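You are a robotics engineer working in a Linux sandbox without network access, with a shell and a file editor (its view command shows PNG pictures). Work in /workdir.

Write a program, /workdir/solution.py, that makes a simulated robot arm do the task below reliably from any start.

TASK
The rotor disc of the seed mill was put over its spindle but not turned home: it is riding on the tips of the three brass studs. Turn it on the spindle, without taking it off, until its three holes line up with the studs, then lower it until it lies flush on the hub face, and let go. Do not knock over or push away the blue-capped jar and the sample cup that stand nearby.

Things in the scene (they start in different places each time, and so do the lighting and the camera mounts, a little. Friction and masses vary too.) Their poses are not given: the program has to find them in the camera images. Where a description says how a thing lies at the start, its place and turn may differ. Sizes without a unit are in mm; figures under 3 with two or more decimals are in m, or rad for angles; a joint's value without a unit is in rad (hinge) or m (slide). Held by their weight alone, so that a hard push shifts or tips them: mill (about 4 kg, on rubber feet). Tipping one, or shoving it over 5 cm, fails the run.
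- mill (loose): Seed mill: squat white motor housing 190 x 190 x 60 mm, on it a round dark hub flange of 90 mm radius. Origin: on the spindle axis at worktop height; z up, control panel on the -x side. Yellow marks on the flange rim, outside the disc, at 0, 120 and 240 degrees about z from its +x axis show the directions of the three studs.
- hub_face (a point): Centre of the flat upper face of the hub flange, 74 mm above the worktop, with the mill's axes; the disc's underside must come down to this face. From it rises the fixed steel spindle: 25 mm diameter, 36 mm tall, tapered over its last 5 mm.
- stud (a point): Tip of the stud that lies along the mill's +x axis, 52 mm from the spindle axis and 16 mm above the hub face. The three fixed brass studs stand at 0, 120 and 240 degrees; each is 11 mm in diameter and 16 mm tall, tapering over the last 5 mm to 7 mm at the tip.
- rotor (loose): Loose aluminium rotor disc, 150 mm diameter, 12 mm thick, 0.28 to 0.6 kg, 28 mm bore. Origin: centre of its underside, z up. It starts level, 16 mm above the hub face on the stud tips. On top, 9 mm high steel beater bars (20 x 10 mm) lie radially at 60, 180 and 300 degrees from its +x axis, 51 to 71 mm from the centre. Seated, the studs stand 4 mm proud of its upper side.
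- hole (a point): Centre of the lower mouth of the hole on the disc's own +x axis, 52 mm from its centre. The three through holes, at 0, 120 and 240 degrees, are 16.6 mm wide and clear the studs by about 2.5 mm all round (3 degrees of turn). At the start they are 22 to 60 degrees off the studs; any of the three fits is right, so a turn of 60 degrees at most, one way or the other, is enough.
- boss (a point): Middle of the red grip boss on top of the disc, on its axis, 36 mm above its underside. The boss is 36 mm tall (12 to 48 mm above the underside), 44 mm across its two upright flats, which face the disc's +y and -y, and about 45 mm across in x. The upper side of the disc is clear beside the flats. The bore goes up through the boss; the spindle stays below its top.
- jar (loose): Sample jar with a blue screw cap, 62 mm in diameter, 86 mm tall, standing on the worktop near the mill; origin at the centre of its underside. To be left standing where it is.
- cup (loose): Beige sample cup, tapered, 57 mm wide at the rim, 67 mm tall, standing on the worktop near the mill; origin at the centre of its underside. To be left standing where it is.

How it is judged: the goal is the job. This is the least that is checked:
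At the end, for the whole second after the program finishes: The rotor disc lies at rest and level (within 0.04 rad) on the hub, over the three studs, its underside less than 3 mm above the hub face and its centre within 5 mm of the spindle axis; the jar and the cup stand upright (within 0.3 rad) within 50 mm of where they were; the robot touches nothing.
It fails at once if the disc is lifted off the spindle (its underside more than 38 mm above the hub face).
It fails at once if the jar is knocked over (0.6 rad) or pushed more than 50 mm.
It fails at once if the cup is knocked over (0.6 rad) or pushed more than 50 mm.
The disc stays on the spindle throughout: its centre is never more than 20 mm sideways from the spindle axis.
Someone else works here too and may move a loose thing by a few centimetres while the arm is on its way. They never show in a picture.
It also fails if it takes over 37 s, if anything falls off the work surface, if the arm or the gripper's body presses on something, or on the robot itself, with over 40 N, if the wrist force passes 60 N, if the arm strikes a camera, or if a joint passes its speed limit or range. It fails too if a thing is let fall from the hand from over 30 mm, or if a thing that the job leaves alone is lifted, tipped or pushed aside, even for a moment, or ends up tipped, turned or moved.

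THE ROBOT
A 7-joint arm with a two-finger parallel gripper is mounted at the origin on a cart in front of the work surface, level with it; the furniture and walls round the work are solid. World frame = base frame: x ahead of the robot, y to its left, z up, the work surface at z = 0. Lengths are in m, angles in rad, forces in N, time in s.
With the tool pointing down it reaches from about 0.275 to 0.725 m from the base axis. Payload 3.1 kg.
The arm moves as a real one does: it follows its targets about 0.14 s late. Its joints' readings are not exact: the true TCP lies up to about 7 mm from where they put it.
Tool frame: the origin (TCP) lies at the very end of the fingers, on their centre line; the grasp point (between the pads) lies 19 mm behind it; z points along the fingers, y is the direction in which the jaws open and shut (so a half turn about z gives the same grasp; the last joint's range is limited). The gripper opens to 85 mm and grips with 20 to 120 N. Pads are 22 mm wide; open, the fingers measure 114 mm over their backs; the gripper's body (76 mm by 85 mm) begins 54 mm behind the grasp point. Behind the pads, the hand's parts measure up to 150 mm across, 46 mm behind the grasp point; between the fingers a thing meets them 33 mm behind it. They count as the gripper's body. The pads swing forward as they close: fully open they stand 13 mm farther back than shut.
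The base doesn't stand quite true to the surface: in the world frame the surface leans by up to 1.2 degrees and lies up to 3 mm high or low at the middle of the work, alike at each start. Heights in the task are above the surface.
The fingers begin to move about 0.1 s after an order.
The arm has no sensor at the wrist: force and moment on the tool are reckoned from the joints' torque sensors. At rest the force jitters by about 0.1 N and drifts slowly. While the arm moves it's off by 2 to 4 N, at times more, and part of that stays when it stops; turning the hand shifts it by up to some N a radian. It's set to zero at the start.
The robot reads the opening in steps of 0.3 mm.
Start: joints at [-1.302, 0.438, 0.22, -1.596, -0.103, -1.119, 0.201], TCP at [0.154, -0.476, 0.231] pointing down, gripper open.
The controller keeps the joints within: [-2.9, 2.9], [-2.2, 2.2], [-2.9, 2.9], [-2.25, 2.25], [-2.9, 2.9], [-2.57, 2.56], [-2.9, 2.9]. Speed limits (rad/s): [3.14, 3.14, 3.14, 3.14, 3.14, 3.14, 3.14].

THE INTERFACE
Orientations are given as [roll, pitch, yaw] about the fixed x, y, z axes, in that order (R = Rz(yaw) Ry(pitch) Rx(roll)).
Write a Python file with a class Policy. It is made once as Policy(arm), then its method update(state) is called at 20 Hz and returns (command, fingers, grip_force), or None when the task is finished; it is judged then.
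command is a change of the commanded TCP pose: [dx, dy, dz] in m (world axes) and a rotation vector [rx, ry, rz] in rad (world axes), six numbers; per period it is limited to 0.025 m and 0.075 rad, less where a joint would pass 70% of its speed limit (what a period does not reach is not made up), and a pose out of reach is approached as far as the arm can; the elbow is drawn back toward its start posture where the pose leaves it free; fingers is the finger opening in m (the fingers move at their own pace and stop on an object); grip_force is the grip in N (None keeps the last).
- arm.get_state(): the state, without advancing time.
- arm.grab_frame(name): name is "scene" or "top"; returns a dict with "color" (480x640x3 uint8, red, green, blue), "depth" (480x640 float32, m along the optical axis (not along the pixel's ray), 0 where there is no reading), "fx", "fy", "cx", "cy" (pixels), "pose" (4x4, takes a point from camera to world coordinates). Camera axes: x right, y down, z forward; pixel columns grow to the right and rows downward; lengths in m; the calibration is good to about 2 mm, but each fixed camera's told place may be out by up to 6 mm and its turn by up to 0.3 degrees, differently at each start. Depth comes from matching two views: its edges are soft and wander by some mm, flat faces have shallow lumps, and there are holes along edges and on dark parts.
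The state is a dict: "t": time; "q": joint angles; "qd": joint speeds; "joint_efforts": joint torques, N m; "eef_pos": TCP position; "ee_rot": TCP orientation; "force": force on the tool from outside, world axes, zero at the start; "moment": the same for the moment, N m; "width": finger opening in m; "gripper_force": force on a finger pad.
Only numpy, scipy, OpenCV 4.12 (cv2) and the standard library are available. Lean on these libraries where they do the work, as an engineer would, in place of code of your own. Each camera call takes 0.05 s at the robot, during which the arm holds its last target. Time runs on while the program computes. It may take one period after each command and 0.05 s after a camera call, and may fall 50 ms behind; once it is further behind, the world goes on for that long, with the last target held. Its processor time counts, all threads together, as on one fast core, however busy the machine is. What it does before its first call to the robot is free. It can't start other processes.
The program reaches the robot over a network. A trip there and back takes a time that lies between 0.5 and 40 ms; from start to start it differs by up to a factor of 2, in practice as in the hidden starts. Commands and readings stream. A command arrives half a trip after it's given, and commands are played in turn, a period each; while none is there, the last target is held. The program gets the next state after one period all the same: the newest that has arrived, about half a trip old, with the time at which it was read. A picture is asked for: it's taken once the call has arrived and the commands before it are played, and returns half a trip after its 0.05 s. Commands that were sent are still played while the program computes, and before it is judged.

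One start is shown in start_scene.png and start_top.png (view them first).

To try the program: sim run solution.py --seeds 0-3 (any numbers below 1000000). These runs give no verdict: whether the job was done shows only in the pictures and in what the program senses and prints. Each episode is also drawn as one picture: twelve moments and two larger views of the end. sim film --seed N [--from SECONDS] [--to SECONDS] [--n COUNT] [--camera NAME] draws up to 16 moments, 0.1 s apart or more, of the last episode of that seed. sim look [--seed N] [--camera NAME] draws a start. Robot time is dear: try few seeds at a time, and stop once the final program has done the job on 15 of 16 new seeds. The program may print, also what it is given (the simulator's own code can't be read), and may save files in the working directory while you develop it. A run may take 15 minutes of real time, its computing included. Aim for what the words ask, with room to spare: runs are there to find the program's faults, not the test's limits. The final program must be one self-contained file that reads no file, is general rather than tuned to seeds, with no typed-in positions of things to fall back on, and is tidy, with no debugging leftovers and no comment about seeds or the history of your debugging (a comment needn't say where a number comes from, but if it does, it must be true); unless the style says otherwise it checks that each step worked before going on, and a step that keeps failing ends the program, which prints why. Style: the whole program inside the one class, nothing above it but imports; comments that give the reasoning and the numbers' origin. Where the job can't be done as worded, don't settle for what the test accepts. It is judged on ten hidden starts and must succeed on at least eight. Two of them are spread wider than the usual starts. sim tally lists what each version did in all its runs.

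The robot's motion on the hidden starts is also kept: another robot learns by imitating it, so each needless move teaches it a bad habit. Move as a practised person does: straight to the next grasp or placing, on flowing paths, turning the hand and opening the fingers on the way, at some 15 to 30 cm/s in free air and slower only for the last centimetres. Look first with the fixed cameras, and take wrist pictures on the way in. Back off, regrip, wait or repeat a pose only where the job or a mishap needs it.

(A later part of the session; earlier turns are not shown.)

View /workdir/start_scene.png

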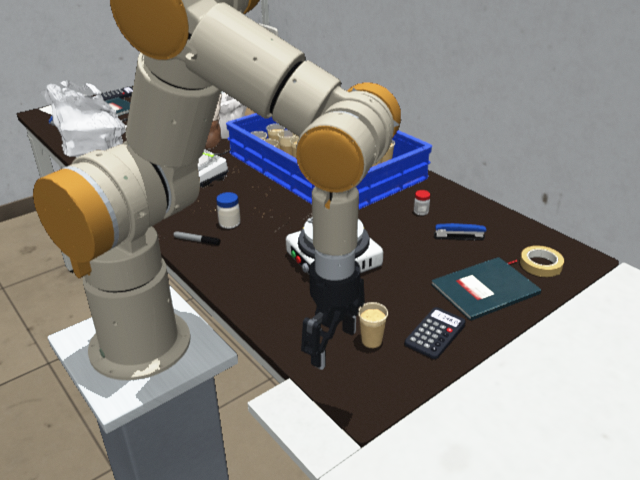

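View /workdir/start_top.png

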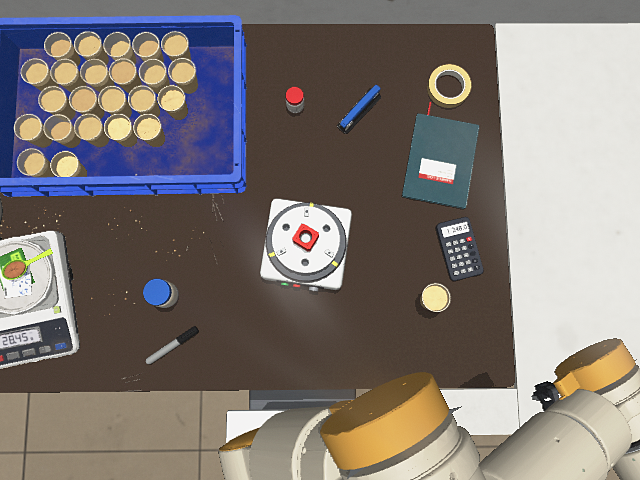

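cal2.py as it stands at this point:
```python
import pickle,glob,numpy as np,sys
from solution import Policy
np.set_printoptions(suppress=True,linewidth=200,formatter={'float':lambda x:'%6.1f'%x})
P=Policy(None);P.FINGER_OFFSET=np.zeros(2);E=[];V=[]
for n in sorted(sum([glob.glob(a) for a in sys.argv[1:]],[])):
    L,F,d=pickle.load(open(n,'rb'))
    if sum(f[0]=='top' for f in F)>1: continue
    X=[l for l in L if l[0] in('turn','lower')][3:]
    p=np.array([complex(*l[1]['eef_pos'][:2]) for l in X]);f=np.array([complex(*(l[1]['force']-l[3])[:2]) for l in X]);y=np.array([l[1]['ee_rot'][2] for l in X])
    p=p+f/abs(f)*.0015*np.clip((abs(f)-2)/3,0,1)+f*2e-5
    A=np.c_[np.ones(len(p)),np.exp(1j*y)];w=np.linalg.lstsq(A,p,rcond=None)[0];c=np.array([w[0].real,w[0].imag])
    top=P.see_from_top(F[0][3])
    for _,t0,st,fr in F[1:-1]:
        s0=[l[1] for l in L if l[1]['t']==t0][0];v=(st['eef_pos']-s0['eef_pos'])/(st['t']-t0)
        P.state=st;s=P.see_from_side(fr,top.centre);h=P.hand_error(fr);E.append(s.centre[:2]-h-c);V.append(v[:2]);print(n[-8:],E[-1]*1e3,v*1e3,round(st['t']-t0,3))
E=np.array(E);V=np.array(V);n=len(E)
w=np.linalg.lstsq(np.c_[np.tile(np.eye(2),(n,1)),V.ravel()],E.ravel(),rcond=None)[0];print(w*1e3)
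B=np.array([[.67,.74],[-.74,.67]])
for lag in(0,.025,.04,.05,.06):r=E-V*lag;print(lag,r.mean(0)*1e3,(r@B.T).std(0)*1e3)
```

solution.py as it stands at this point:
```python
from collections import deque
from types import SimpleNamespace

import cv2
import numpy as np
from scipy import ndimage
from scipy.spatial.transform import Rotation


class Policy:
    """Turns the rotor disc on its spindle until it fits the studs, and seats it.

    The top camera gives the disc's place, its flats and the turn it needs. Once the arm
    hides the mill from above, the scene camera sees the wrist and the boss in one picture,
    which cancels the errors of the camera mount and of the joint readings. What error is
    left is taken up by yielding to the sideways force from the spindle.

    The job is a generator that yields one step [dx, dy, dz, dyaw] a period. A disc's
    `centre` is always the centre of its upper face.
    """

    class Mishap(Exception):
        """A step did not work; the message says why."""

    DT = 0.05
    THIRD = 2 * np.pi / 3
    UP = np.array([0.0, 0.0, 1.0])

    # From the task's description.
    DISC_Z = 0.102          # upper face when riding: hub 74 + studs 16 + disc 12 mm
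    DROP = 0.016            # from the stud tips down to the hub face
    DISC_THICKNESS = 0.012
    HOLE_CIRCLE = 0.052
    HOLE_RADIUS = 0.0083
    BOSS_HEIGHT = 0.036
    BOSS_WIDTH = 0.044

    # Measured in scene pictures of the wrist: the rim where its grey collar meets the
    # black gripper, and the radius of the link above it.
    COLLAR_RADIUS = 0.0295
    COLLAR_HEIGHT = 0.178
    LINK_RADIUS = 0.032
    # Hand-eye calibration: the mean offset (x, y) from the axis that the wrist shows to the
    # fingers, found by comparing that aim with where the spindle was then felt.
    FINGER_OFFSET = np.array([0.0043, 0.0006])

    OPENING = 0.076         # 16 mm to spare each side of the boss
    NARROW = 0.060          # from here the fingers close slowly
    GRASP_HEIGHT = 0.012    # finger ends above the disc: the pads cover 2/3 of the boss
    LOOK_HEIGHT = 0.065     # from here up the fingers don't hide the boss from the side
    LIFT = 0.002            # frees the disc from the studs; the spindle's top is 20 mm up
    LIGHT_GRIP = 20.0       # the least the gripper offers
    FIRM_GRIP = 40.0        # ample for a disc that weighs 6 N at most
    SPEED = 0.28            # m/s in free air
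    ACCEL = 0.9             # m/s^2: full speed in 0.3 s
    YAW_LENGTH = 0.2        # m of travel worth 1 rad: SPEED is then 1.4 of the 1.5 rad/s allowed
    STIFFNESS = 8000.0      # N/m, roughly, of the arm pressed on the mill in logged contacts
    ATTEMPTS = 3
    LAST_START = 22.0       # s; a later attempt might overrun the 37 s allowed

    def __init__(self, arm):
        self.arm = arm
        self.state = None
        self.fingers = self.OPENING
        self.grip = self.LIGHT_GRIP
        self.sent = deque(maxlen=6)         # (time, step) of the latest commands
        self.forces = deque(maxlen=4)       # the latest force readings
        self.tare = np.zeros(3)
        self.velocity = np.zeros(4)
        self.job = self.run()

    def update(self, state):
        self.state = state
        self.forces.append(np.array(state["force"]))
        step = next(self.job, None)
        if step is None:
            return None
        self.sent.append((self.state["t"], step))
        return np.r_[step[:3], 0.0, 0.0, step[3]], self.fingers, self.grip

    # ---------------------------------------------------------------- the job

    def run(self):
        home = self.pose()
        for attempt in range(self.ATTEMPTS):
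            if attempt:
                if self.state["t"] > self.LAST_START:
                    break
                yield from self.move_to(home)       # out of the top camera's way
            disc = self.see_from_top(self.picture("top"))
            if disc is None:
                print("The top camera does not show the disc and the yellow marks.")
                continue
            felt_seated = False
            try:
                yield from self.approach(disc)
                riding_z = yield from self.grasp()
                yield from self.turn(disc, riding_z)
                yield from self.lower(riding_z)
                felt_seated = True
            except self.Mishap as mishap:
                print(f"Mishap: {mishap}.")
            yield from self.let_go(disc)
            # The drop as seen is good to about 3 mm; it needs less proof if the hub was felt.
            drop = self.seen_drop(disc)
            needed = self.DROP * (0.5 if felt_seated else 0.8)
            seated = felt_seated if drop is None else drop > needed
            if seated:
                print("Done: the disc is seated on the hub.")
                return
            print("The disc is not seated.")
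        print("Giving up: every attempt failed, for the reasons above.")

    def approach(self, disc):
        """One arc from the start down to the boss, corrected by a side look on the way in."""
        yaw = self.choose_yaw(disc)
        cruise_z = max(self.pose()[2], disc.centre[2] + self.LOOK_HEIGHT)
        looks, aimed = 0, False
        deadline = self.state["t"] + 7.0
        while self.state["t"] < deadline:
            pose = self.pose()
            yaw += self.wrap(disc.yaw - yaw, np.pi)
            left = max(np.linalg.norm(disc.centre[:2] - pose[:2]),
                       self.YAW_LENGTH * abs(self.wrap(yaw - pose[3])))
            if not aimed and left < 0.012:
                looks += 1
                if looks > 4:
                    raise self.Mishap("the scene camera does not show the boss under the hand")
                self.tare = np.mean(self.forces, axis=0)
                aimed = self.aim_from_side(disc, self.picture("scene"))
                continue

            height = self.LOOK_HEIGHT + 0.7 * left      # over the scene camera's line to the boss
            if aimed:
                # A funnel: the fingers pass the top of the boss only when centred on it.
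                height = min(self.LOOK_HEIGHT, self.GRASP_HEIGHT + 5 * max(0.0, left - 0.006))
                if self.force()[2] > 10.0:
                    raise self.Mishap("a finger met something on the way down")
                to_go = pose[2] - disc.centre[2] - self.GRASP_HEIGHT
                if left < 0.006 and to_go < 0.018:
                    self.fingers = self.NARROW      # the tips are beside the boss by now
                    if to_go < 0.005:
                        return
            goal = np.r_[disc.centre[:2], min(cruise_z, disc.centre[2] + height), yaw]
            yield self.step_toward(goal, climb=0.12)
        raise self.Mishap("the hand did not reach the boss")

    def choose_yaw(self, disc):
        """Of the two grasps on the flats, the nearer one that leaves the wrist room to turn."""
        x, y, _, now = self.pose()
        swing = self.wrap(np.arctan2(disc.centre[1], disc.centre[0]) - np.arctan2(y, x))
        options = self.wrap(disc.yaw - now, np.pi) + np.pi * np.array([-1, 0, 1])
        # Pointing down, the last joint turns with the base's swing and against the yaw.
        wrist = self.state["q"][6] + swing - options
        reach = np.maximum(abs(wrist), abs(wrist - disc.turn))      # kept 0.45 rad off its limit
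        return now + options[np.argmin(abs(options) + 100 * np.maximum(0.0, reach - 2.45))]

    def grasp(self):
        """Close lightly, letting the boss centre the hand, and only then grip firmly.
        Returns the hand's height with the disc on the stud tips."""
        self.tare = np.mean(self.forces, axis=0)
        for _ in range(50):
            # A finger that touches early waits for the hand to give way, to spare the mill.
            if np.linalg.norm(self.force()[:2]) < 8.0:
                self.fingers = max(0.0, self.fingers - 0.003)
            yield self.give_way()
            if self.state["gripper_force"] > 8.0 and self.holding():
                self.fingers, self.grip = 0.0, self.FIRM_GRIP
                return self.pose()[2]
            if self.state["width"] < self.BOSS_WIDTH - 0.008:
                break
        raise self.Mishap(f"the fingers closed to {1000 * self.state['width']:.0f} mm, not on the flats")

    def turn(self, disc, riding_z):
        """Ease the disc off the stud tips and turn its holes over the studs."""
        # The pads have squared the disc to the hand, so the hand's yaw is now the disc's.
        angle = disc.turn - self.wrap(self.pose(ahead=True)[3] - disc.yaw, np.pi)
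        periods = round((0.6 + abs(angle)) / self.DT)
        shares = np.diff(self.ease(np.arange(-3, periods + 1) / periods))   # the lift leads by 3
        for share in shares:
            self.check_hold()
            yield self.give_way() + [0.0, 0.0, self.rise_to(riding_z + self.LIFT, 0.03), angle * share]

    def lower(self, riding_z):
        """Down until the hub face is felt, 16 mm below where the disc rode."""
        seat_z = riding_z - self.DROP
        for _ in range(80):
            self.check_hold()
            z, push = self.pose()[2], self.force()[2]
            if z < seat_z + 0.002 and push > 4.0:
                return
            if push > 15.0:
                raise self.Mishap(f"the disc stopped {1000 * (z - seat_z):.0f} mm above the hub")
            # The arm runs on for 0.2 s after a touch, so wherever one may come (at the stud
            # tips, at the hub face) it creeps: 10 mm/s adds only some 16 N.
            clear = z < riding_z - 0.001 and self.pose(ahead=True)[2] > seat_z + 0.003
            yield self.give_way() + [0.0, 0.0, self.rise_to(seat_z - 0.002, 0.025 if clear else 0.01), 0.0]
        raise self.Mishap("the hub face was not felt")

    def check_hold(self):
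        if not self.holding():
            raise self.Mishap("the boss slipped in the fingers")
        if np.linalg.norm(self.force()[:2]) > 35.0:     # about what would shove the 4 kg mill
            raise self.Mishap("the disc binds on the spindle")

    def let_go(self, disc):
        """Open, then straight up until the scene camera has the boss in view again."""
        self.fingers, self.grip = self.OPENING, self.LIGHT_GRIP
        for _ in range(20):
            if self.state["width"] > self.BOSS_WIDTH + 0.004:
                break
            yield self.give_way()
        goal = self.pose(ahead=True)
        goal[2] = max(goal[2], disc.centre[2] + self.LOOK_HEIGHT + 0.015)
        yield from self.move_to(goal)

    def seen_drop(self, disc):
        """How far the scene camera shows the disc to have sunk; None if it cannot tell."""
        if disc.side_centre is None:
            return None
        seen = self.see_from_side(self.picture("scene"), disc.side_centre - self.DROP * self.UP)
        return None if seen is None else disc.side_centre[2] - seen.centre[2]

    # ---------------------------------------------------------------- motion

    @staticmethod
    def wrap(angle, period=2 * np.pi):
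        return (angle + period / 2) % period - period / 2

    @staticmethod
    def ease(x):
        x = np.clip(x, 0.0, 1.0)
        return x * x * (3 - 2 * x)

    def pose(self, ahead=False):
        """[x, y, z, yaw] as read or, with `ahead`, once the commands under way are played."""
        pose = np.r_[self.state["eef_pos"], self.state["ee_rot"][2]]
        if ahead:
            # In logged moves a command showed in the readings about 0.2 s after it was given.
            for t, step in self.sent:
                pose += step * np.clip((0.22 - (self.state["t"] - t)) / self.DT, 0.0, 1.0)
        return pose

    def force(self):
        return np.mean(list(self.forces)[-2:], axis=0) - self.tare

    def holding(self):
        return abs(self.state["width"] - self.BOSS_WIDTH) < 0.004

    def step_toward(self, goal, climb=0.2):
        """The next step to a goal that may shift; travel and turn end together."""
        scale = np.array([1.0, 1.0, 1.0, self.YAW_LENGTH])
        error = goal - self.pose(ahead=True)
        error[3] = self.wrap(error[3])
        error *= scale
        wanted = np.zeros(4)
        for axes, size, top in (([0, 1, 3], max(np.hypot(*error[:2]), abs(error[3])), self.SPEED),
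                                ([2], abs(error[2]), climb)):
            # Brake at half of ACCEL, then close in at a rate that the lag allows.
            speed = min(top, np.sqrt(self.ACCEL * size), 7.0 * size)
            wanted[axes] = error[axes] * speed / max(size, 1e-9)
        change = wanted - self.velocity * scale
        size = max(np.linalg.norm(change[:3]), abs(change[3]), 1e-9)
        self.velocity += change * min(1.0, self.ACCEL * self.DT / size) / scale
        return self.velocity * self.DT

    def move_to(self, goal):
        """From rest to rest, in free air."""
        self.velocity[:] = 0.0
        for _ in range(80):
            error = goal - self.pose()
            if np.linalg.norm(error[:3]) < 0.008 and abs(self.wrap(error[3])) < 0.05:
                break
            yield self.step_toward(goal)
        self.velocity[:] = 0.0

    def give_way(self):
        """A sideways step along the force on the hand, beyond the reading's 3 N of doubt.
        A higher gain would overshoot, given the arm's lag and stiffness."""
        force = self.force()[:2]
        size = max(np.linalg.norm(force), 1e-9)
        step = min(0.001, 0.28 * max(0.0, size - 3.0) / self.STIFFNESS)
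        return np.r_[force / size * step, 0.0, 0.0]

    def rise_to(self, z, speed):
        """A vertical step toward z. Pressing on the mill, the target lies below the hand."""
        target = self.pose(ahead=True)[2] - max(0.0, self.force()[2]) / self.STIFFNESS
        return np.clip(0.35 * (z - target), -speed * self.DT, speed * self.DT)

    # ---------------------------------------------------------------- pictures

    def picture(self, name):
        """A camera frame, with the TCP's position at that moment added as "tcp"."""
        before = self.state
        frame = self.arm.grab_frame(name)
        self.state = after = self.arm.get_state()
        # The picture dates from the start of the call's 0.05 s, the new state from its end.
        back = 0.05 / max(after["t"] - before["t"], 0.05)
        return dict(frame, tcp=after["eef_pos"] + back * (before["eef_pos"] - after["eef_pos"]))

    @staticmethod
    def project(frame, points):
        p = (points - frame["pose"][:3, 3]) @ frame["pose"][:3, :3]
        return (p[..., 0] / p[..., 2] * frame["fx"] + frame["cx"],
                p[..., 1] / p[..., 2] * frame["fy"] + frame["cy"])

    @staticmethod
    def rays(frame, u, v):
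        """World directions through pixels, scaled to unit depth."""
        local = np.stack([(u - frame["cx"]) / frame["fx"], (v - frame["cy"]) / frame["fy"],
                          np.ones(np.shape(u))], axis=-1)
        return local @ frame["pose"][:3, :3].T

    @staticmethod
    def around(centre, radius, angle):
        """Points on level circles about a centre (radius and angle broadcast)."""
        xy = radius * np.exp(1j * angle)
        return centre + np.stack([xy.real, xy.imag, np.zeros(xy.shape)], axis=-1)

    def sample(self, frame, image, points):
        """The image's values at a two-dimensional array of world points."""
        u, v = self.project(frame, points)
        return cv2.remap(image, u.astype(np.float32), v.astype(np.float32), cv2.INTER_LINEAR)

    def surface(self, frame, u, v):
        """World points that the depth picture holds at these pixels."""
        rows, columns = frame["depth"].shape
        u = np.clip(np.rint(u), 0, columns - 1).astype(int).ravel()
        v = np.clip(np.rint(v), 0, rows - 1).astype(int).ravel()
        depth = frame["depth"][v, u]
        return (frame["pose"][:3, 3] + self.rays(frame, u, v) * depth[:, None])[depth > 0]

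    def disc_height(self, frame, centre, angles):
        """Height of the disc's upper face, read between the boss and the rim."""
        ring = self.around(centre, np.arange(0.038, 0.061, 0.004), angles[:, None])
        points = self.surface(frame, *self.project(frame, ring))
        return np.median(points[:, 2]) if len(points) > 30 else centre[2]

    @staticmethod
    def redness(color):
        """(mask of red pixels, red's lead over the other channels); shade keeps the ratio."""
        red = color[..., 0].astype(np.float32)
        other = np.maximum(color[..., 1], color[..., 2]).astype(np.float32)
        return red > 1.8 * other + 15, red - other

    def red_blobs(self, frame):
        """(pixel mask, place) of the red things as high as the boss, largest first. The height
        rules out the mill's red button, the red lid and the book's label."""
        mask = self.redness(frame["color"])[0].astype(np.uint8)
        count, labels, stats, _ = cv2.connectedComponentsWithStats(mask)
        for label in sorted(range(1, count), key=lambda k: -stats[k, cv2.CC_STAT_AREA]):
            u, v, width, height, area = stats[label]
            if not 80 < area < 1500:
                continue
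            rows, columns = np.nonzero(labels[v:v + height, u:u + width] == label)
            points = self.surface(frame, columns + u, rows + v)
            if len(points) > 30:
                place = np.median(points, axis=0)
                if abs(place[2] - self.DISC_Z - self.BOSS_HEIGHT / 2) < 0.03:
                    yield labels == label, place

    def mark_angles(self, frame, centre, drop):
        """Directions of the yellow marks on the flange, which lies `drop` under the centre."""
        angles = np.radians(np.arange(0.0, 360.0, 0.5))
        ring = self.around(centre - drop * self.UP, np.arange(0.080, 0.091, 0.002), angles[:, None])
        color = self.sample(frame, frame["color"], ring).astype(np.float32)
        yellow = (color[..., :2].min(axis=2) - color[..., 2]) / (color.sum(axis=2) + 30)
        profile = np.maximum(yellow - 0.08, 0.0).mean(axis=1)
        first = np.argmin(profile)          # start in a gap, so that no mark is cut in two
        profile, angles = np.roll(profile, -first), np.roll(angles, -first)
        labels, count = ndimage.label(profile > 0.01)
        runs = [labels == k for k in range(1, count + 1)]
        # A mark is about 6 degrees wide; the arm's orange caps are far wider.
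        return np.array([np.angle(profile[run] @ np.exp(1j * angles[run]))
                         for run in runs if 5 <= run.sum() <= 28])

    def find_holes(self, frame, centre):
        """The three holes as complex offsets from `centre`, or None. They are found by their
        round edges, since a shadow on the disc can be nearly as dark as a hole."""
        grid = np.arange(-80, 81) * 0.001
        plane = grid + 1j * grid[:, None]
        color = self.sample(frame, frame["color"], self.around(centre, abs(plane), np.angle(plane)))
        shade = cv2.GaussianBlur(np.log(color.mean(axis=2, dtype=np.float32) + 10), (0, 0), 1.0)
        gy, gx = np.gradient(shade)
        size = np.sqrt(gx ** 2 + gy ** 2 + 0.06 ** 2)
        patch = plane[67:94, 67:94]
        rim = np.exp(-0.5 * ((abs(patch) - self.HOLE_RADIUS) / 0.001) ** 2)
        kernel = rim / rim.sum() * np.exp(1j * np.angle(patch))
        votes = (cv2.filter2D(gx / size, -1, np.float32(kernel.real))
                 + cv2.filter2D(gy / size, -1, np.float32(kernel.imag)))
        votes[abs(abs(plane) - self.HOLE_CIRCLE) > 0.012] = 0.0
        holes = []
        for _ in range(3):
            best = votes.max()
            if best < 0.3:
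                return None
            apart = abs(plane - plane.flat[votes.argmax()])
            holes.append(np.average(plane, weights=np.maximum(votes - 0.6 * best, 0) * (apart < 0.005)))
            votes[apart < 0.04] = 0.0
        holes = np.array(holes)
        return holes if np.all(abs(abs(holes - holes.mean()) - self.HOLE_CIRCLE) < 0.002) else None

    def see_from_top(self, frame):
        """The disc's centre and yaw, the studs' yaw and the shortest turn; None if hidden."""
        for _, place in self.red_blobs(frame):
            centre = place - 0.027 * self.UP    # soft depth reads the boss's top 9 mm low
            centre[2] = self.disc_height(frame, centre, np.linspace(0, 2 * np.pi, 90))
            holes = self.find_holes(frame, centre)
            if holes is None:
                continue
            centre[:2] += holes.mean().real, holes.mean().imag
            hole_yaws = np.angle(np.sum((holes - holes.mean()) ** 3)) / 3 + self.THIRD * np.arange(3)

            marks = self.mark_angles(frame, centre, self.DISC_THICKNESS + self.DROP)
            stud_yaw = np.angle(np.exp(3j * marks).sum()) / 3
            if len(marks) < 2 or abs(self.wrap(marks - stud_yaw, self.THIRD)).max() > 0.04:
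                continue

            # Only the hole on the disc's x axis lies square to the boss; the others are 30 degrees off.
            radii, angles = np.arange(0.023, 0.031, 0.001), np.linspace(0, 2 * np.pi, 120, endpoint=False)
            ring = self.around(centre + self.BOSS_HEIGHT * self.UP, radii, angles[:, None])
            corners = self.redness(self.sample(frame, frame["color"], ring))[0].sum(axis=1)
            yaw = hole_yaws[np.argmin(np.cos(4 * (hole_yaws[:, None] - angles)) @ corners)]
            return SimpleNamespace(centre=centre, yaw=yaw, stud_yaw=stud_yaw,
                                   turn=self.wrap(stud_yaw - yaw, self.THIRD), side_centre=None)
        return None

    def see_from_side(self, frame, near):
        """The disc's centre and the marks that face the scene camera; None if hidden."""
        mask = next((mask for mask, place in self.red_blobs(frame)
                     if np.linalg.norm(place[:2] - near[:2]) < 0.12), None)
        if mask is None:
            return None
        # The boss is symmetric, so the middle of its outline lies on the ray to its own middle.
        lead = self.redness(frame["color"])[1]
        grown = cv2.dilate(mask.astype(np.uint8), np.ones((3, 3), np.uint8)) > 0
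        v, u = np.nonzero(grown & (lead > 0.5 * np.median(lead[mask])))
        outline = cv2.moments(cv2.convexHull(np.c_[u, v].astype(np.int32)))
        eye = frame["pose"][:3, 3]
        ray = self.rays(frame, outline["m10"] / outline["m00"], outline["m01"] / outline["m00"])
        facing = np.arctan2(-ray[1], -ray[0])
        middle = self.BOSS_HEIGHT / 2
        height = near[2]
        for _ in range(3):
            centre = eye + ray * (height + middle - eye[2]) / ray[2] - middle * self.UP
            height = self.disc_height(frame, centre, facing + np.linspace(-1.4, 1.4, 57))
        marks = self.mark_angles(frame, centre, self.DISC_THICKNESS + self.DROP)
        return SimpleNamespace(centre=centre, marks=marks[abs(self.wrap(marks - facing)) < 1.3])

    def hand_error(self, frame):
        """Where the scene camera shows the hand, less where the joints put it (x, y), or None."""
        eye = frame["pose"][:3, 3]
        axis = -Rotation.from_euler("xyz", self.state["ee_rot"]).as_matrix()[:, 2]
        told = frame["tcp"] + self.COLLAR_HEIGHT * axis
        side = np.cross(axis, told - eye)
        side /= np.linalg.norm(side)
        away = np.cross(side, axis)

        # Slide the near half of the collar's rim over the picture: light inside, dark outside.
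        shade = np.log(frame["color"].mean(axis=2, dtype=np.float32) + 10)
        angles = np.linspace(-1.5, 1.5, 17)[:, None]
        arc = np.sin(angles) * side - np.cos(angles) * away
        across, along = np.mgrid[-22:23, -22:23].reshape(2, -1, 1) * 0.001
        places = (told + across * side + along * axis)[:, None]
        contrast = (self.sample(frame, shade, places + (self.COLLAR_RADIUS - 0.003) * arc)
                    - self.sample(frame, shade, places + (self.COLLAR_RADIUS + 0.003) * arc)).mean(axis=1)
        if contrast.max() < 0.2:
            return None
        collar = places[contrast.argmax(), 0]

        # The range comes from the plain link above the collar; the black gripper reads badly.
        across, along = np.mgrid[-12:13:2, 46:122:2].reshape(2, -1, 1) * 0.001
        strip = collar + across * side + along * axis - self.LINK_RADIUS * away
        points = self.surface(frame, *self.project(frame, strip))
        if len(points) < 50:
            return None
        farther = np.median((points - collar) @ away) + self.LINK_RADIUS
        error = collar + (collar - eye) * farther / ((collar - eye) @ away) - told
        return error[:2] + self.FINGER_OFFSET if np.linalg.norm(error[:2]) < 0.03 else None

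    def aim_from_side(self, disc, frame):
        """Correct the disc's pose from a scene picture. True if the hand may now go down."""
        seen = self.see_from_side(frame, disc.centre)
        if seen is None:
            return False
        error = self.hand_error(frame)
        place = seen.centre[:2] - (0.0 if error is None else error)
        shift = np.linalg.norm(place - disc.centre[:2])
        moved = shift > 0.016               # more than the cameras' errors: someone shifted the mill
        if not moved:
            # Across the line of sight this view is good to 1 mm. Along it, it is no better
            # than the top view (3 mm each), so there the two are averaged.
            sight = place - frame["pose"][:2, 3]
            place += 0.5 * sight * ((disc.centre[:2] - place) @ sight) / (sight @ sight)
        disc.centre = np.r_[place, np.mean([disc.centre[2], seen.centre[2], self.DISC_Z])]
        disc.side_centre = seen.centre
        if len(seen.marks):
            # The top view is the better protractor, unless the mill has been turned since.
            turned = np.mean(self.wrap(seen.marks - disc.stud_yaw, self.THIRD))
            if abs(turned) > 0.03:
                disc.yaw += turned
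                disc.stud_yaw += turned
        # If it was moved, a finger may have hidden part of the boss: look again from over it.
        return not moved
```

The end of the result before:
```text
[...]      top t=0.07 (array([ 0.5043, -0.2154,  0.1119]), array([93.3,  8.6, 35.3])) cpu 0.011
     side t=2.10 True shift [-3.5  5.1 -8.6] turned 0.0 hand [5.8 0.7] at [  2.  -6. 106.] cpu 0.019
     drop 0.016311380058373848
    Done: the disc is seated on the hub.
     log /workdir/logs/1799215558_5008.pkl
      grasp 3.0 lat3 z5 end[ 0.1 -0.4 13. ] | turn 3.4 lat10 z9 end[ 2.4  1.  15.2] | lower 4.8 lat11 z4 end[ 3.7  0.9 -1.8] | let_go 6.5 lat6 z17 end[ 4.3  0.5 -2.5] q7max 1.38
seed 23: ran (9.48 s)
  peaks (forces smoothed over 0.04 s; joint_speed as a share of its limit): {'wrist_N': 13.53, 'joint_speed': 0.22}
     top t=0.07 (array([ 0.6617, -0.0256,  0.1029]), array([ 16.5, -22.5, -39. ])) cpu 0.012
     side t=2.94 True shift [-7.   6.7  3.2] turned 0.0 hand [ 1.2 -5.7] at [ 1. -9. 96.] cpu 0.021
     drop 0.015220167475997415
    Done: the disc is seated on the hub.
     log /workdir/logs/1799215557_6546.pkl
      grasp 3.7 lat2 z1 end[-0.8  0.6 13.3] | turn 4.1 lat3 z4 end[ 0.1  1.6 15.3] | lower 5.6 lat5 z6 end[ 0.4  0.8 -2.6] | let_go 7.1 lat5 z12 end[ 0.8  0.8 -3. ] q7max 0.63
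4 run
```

```bash
cd /workdir; cat > rob.py <<'E'
import pickle,glob,numpy as np
from solution import Policy
P=Policy(None);R={};fz=[]
for n in sorted(glob.glob('old*/*')+glob.glob('logs/*')):
    L,F,d=pickle.load(open(n,'rb'));t0=P.see_from_top(F[0][3]);i=[f[0] for f in F].index('scene');P.state=F[i][2];fr=dict(F[i][3],tcp=F[i][2]['eef_pos'])
    s0=P.see_from_side(fr,t0.centre);h0=P.hand_error(fr)
    fz.append(max((l[1]['force']-l[3])[2] for l in L if l[0]=='approach' and l[1]['t']>F[i][1]))
    for g in((.45,)*3,(.7,)*3,(1.3,)*3,(1.6,)*3,(1.1,1,.85),(.88,1,1.12)):
        m=lambda f:dict(f,color=np.clip(f['color']*np.array(g),0,255).astype('u1'))
        t=P.see_from_top(m(F[0][3]));s=P.see_from_side(m(fr),t0.centre);h=P.hand_error(m(fr));N=np.nan
        R.setdefault(g,[]).append([np.degrees(abs(t.yaw-t0.yaw)+abs(t.turn-t0.turn)) if t else N,np.linalg.norm(s.centre-s0.centre)*1e3 if s else N,
          np.degrees(abs(P.wrap(s.marks-t0.stud_yaw,P.THIRD).mean())) if s and len(s.marks) else N,np.linalg.norm(h-h0)*1e3 if h is not None else N])
for g,r in R.items():r=np.array(r);print(g,len(r),'miss',np.isnan(r).sum(0),'max',np.nanmax(r,0).round(1))
print(max(fz))
E
python3 rob.py
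```

```text
(0.45, 0.45, 0.45) 27 miss [0 0 0 0] max [0.  3.8 1.2 1. ]
(0.7, 0.7, 0.7) 27 miss [0 0 0 0] max [0.1 0.8 1.3 1. ]
(1.3, 1.3, 1.3) 27 miss [2 0 0 0] max [0.2 0.5 1.4 1. ]
(1.6, 1.6, 1.6) 27 miss [7 0 0 0] max [1.  1.1 1.5 1. ]
(1.1, 1, 0.85) 27 miss [0 0 0 0] max [0.1 1.7 1.3 1. ]
(0.88, 1, 1.12) 27 miss [1 0 0 0] max [0.1 8.8 3.6 1. ]
2.7235826560295697
```

```bash
cd /workdir; cat > rob2.py <<'E'
import pickle,glob,numpy as np
from solution import Policy
P=Policy(None)
for n in sorted(glob.glob('old*/*')+glob.glob('logs/*')):
    L,F,d=pickle.load(open(n,'rb'));t0=P.see_from_top(F[0][3]);f=F[0][3]
    ang=np.radians(np.arange(0,360,.5));ring=P.around(t0.centre-.028*P.UP,np.arange(.08,.091,.002),ang[:,None]);c=P.sample(f,f['color'],ring).astype('f4')
    y=(c[...,:2].min(2)-c[...,2])/(c.sum(2)+30);mk=abs(P.wrap(ang-t0.stud_yaw,P.THIRD))<.12
    k=np.unravel_index(y.argmax(),y.shape)
    print(n[-8:],'peaks',[round(float(y[abs(P.wrap(ang-t0.stud_yaw-j*P.THIRD))<.1].max()),2) for j in range(3)],'bg %.2f'%y[~mk].max(),c[k],end=' ')
    for g in((1.3,)*3,(1.6,)*3,(.88,1,1.12)):
        m=dict(f,color=np.clip(f['color']*np.array(g),0,255).astype('u1'))
        if P.see_from_top(m) is None: print(g,len(list(P.red_blobs(m))),P.find_holes(m,t0.centre) is not None,len(P.mark_angles(m,t0.centre,.028)),end=' ')
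    print()
E
python3 rob2.py
```

```text
4848.pkl peaks [0.25, 0.23, 0.23] bg 0.02 [254. 240.  85.] 
6546.pkl peaks [0.27, 0.27, 0.24] bg 0.02 [255. 250.  82.] 
5008.pkl peaks [0.24, 0.23, 0.25] bg 0.03 [192. 184.  66.] 
6141.pkl peaks [0.24, 0.23, 0.23] bg 0.01 [253. 244.  96.] (1.6, 1.6, 1.6) 0 True 3 
5260.pkl peaks [0.26, 0.25, 0.24] bg 0.02 [255. 253.  91.] 
5421.pkl peaks [0.25, 0.25, 0.24] bg 0.03 [242. 209.  71.] 
4350.pkl peaks [0.21, 0.2, 0.21] bg 0.01 [254. 250. 113.] 
5255.pkl peaks [0.26, 0.25, 0.24] bg 0.02 [255. 253.  91.] 
5345.pkl peaks [0.25, 0.25, 0.24] bg 0.03 [242. 209.  71.] 
4427.pkl peaks [0.26, 0.25, 0.25] bg 0.03 [252. 236.  81.] 
4479.pkl peaks [0.21, 0.26, 0.2] bg 0.01 [170. 164.  54.] 
5963.pkl peaks [0.26, 0.25, 0.23] bg 0.03 [239. 240.  85.] 
5344.pkl peaks [0.2, 0.19, 0.19] bg 0.01 [250. 248. 120.] (1.3, 1.3, 1.3) 0 True 3 (1.6, 1.6, 1.6) 0 True 0 
4901.pkl peaks [0.23, 0.23, 0.24] bg 0.02 [197. 193.  74.] (1.6, 1.6, 1.6) 0 True 3 
5202.pkl peaks [0.24, 0.22, 0.22] bg 0.02 [255. 249.  98.] 
4891.pkl peaks [0.24, 0.22, 0.25] bg 0.03 [152. 151.  55.] 
4571.pkl peaks [0.26, 0.25, 0.25] bg 0.01 [253. 246.  88.] 
6450.pkl peaks [0.24, 0.23, 0.24] bg 0.01 [254. 249.  99.] 
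4483.pkl peaks [0.23, 0.23, 0.22] bg 0.01 [249. 247. 100.] (1.6, 1.6, 1.6) 0 True 3 
5831.pkl peaks [0.22, 0.23, 0.21] bg 0.01 [254. 247. 103.] (1.6, 1.6, 1.6) 0 True 3 
6387.pkl peaks [0.24, 0.23, 0.24] bg 0.01 [254. 249.  99.] 
4812.pkl peaks [0.24, 0.22, 0.25] bg 0.03 [152. 151.  55.] 
6176.pkl peaks [0.27, 0.24, 0.25] bg 0.02 [255. 244.  81.] 
5967.pkl peaks [0.23, 0.22, 0.22] bg 0.03 [248. 244. 102.] (1.6, 1.6, 1.6) 0 True 3 
5933.pkl peaks [0.25, 0.25, 0.23] bg 0.01 [242. 209.  69.] 
4864.pkl peaks [0.18, 0.21, 0.16] bg 0.02 [247. 229.  99.] (1.3, 1.3, 1.3) 0 True 3 (1.6, 1.6, 1.6) 0 True 1 (0.88, 1, 1.12) 0 True 2 
6206.pkl peaks [0.25, 0.24, 0.24] bg 0.01 [255. 254.  96.]
```

```bash
cd /workdir; python3 - <<'E'
s=open('solution.py').read()
s=s.replace("red > 1.8 * other + 15","red > 1.45 * other + 15")
s=s.replace("        profile = np.maximum(yellow - 0.08, 0.0).mean(axis=1)\n","        # Marks score about 0.2, the grey flange up to 0.03; the median removes the light's tint.\n        profile = np.maximum(yellow - np.median(yellow) - 0.06, 0.0).mean(axis=1)\n")
s=s.replace("""        which cancels the errors""","XX").replace("which cancels the errors of the camera mount and of the joint readings. What error is\n    left is taken up","which cancels most of the error of the camera mount and of the joint readings. What is\n    left is taken up")
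open('solution.py','w').write(s)
E
python3 rob.py; sed -i "s/P.state=st;s=/P.state=st;fr=dict(fr,tcp=st['eef_pos']);s=/" cal2.py; python3 cal2.py 'old/17992151[89]*' 'old2/*' 'old3/*' 'logs/*' | tail -6; sed -n 10,20p solution.py
```

```text
(0.45, 0.45, 0.45) 27 miss [0 0 0 0] max [0.1 0.8 1.2 1. ]
(0.7, 0.7, 0.7) 27 miss [0 0 0 0] max [0.1 0.8 1.2 1. ]
(1.3, 1.3, 1.3) 27 miss [0 0 0 0] max [0.2 1.  1.3 1. ]
(1.6, 1.6, 1.6) 27 miss [2 0 0 0] max [0.2 1.1 1.3 1. ]
(1.1, 1, 0.85) 27 miss [0 0 0 0] max [0.1 1.7 1.3 1. ]
(0.88, 1, 1.12) 27 miss [0 0 0 0] max [0.1 1.3 1.4 1. ]
2.7235826560295697
[   4.1    0.4   54.3]
0 [   6.6    2.6] [   3.5    1.8]
0.025 [   5.5    1.6] [   3.0    1.5]
0.04 [   4.8    1.0] [   2.8    1.3]
0.05 [   4.3    0.6] [   2.7    1.3]
0.06 [   3.9    0.2] [   2.8    1.2]
class Policy:
    """Turns the rotor disc on its spindle until it fits the studs, and seats it.

    The top camera gives the disc's place, its flats and the turn it needs. Once the arm
    hides the mill from above, the scene camera sees the wrist and the boss in one picture,
    which cancels most of the error of the camera mount and of the joint readings. What is
    left is taken up by yielding to the sideways force from the spindle.

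    The job is a generator that yields one step [dx, dy, dz, dyaw] a period. A disc's
    `centre` is always the centre of its upper face.
    """
```

```bash
cd /workdir; sim run solution.py --seeds 100-107 | grep -v printed;  sim run solution.py --seeds 108-115 | grep -v printed; sim tally | tail -4
```

```text
seed 100: ran (9.18 s)
  peaks (forces smoothed over 0.04 s; joint_speed as a share of its limit): {'wrist_N': 15.29, 'joint_speed': 0.32}
    Done: the disc is seated on the hub.
seed 101: ran (9.6 s)
  peaks (forces smoothed over 0.04 s; joint_speed as a share of its limit): {'wrist_N': 15.15, 'joint_speed': 0.24}
    Done: the disc is seated on the hub.
seed 102: ran (9.93 s)
  peaks (forces smoothed over 0.04 s; joint_speed as a share of its limit): {'wrist_N': 16.17, 'joint_speed': 0.33}
    Done: the disc is seated on the hub.
seed 103: ran (9.18 s)
  peaks (forces smoothed over 0.04 s; joint_speed as a share of its limit): {'wrist_N': 23.12, 'joint_speed': 0.27}
    Done: the disc is seated on the hub.
seed 104: ran (9.63 s)
  peaks (forces smoothed over 0.04 s; joint_speed as a share of its limit): {'wrist_N': 12.36, 'joint_speed': 0.25}
    Done: the disc is seated on the hub.
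seed 105: ran (10.04 s)
  peaks (forces smoothed over 0.04 s; joint_speed as a share of its limit): {'wrist_N': 18.8, 'joint_speed': 0.32}
    Done: the disc is seated on the hub.
seed 106: ran (8.91 s)
  peaks (forces smoothed over 0.04 s; joint_speed as a share of its limit): {'wrist_N': 17.0, 'joint_speed': 0.28}
    Done: the disc is seated on the hub.
seed 107: ran (8.73 s)
  peaks (forces smoothed over 0.04 s; joint_speed as a share of its limit): {'wrist_N': 21.05, 'joint_speed': 0.22}
    Done: the disc is seated on the hub.
seed 100 drawn, picture: /workdir/pics/film_45_100.png
seed 101 drawn, picture: /workdir/pics/film_45_101.png
seed 102 drawn, picture: /workdir/pics/film_45_102.png
seed 103 drawn, picture: /workdir/pics/film_45_103.png
seed 104 drawn, picture: /workdir/pics/film_45_104.png
seed 105 drawn, picture: /workdir/pics/film_45_105.png
seed 106 drawn, picture: /workdir/pics/film_45_106.png
seed 107 drawn, picture: /workdir/pics/film_45_107.png
8 run
seed 108: ran (9.07 s)
  peaks (forces smoothed over 0.04 s; joint_speed as a share of its limit): {'wrist_N': 16.48, 'joint_speed': 0.29}
    Done: the disc is seated on the hub.
seed 109: ran (9.51 s)
  peaks (forces smoothed over 0.04 s; joint_speed as a share of its limit): {'wrist_N': 19.81, 'joint_speed': 0.36}
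    Done: the disc is seated on the hub.
seed 110: ran (8.99 s)
  peaks (forces smoothed over 0.04 s; joint_speed as a share of its limit): {'wrist_N': 16.74, 'joint_speed': 0.31}
    Done: the disc is seated on the hub.
seed 111: ran (8.25 s)
  peaks (forces smoothed over 0.04 s; joint_speed as a share of its limit): {'wrist_N': 26.53, 'joint_speed': 0.23}
    Done: the disc is seated on the hub.
seed 112: ran (8.93 s)
  peaks (forces smoothed over 0.04 s; joint_speed as a share of its limit): {'wrist_N': 23.52, 'joint_speed': 0.21}
    Done: the disc is seated on the hub.
seed 113: ran (9.01 s)
  peaks (forces smoothed over 0.04 s; joint_speed as a share of its limit): {'wrist_N': 15.46, 'joint_speed': 0.21}
    Done: the disc is seated on the hub.
seed 114: ran (9.58 s)
  peaks (forces smoothed over 0.04 s; joint_speed as a share of its limit): {'wrist_N': 14.15, 'joint_speed': 0.29}
    Done: the disc is seated on the hub.
seed 115: ran (9.33 s)
  peaks (forces smoothed over 0.04 s; joint_speed as a share of its limit): {'wrist_N': 15.94, 'joint_speed': 0.24}
    Done: the disc is seated on the hub.
seed 108 drawn, picture: /workdir/pics/film_53_108.png
seed 109 drawn, picture: /workdir/pics/film_53_109.png
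seed 110 drawn, picture: /workdir/pics/film_53_110.png
seed 111 drawn, picture: /workdir/pics/film_53_111.png
seed 112 drawn, picture: /workdir/pics/film_53_112.png
seed 113 drawn, picture: /workdir/pics/film_53_113.png
seed 114 drawn, picture: /workdir/pics/film_53_114.png
seed 115 drawn, picture: /workdir/pics/film_53_115.png
8 run
version 6, devsol.py: 4 runs, on seeds 14-17; peak wrist force 18 N, highest fall 0 mm, largest shift of a thing to be left alone 0 mm
version 7, devsol.py: 1 runs, on seeds 18; peak wrist force 32 N, highest fall 0 mm, largest shift of a thing to be left alone 0 mm
version 8, devsol.py: 4 runs, on seeds 20-23; peak wrist force 19 N, highest fall 0 mm, largest shift of a thing to be left alone 0 mm
version 9, solution.py as it stands: 16 runs, on seeds 100-115; peak wrist force 26 N, highest fall 0 mm, largest shift of a thing to be left alone 0 mm
```

```bash
cd /workdir; python3 - <<'E'
import cv2,glob,numpy as np
T=[cv2.resize(cv2.imread(f)[830:1060,810:1110],None,fx=1.4,fy=1.4,interpolation=cv2.INTER_CUBIC) for f in sorted(glob.glob('pics/film_45_1*')+glob.glob('pics/film_53_1*'))]
cv2.imwrite('a.png',np.vstack([np.hstack(T[i:i+4]) for i in range(0,16,4)]))
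E
sim tally
```

View /workdir/a.png

```text
version 1, cap.py: 6 runs, on seeds 0-5; peak wrist force 0 N, highest fall 0 mm, largest shift of a thing to be left alone 0 mm
version 2, exp.py: 4 runs, on seeds 0-3; peak wrist force 3 N, highest fall 0 mm, largest shift of a thing to be left alone 0 mm
version 3, devsol.py: 2 runs, on seeds 0-1; peak wrist force 53 N, highest fall 0 mm, largest shift of a thing to be left alone 0 mm
version 4, devsol.py: 14 runs, on seeds 0-13; peak wrist force 47 N, highest fall 0 mm, largest shift of a thing to be left alone 0 mm
version 5, devsol.py: 2 runs, on seeds 8-9; peak wrist force 22 N, highest fall 0 mm, largest shift of a thing to be left alone 0 mm
version 6, devsol.py: 4 runs, on seeds 14-17; peak wrist force 18 N, highest fall 0 mm, largest shift of a thing to be left alone 0 mm
version 7, devsol.py: 1 runs, on seeds 18; peak wrist force 32 N, highest fall 0 mm, largest shift of a thing to be left alone 0 mm
version 8, devsol.py: 4 runs, on seeds 20-23; peak wrist force 19 N, highest fall 0 mm, largest shift of a thing to be left alone 0 mm
version 9, solution.py as it stands: 16 runs, on seeds 100-115; peak wrist force 26 N, highest fall 0 mm, largest shift of a thing to be left alone 0 mm
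```

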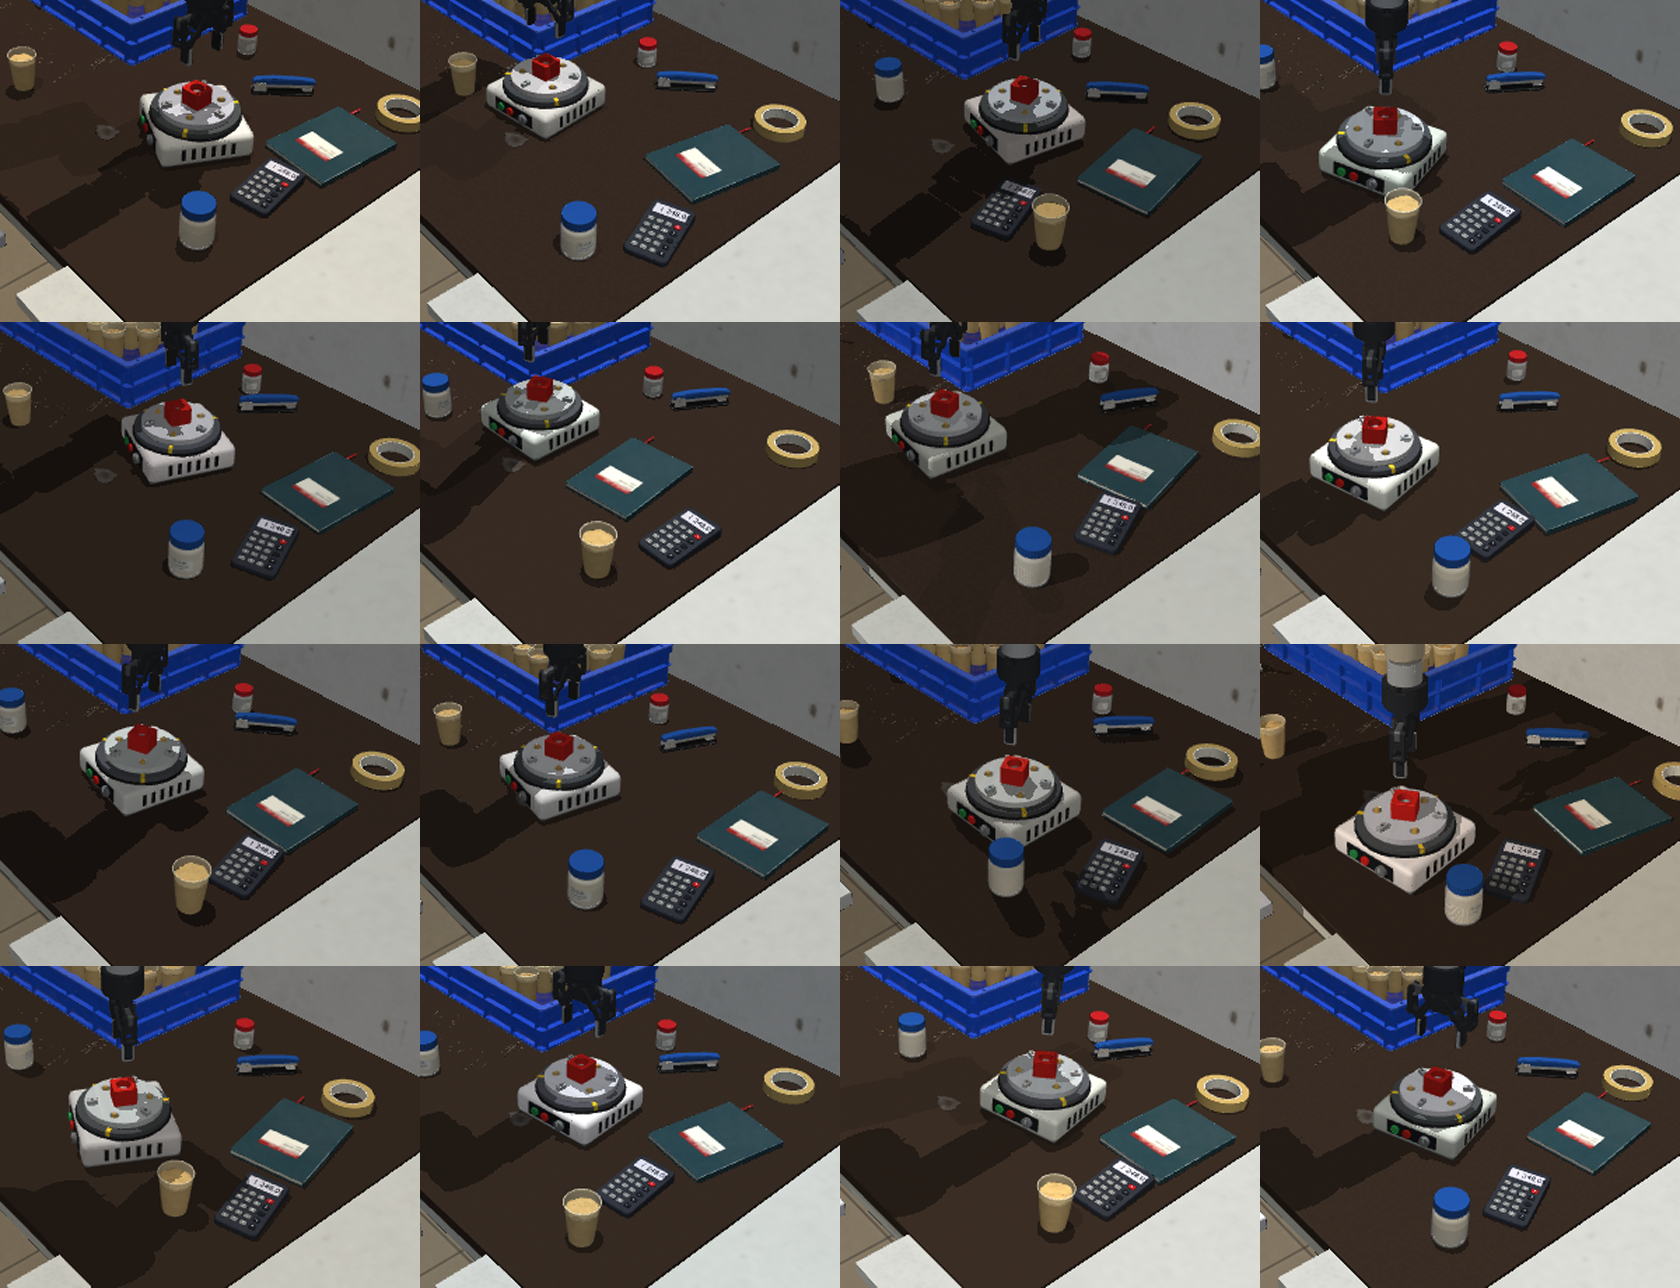

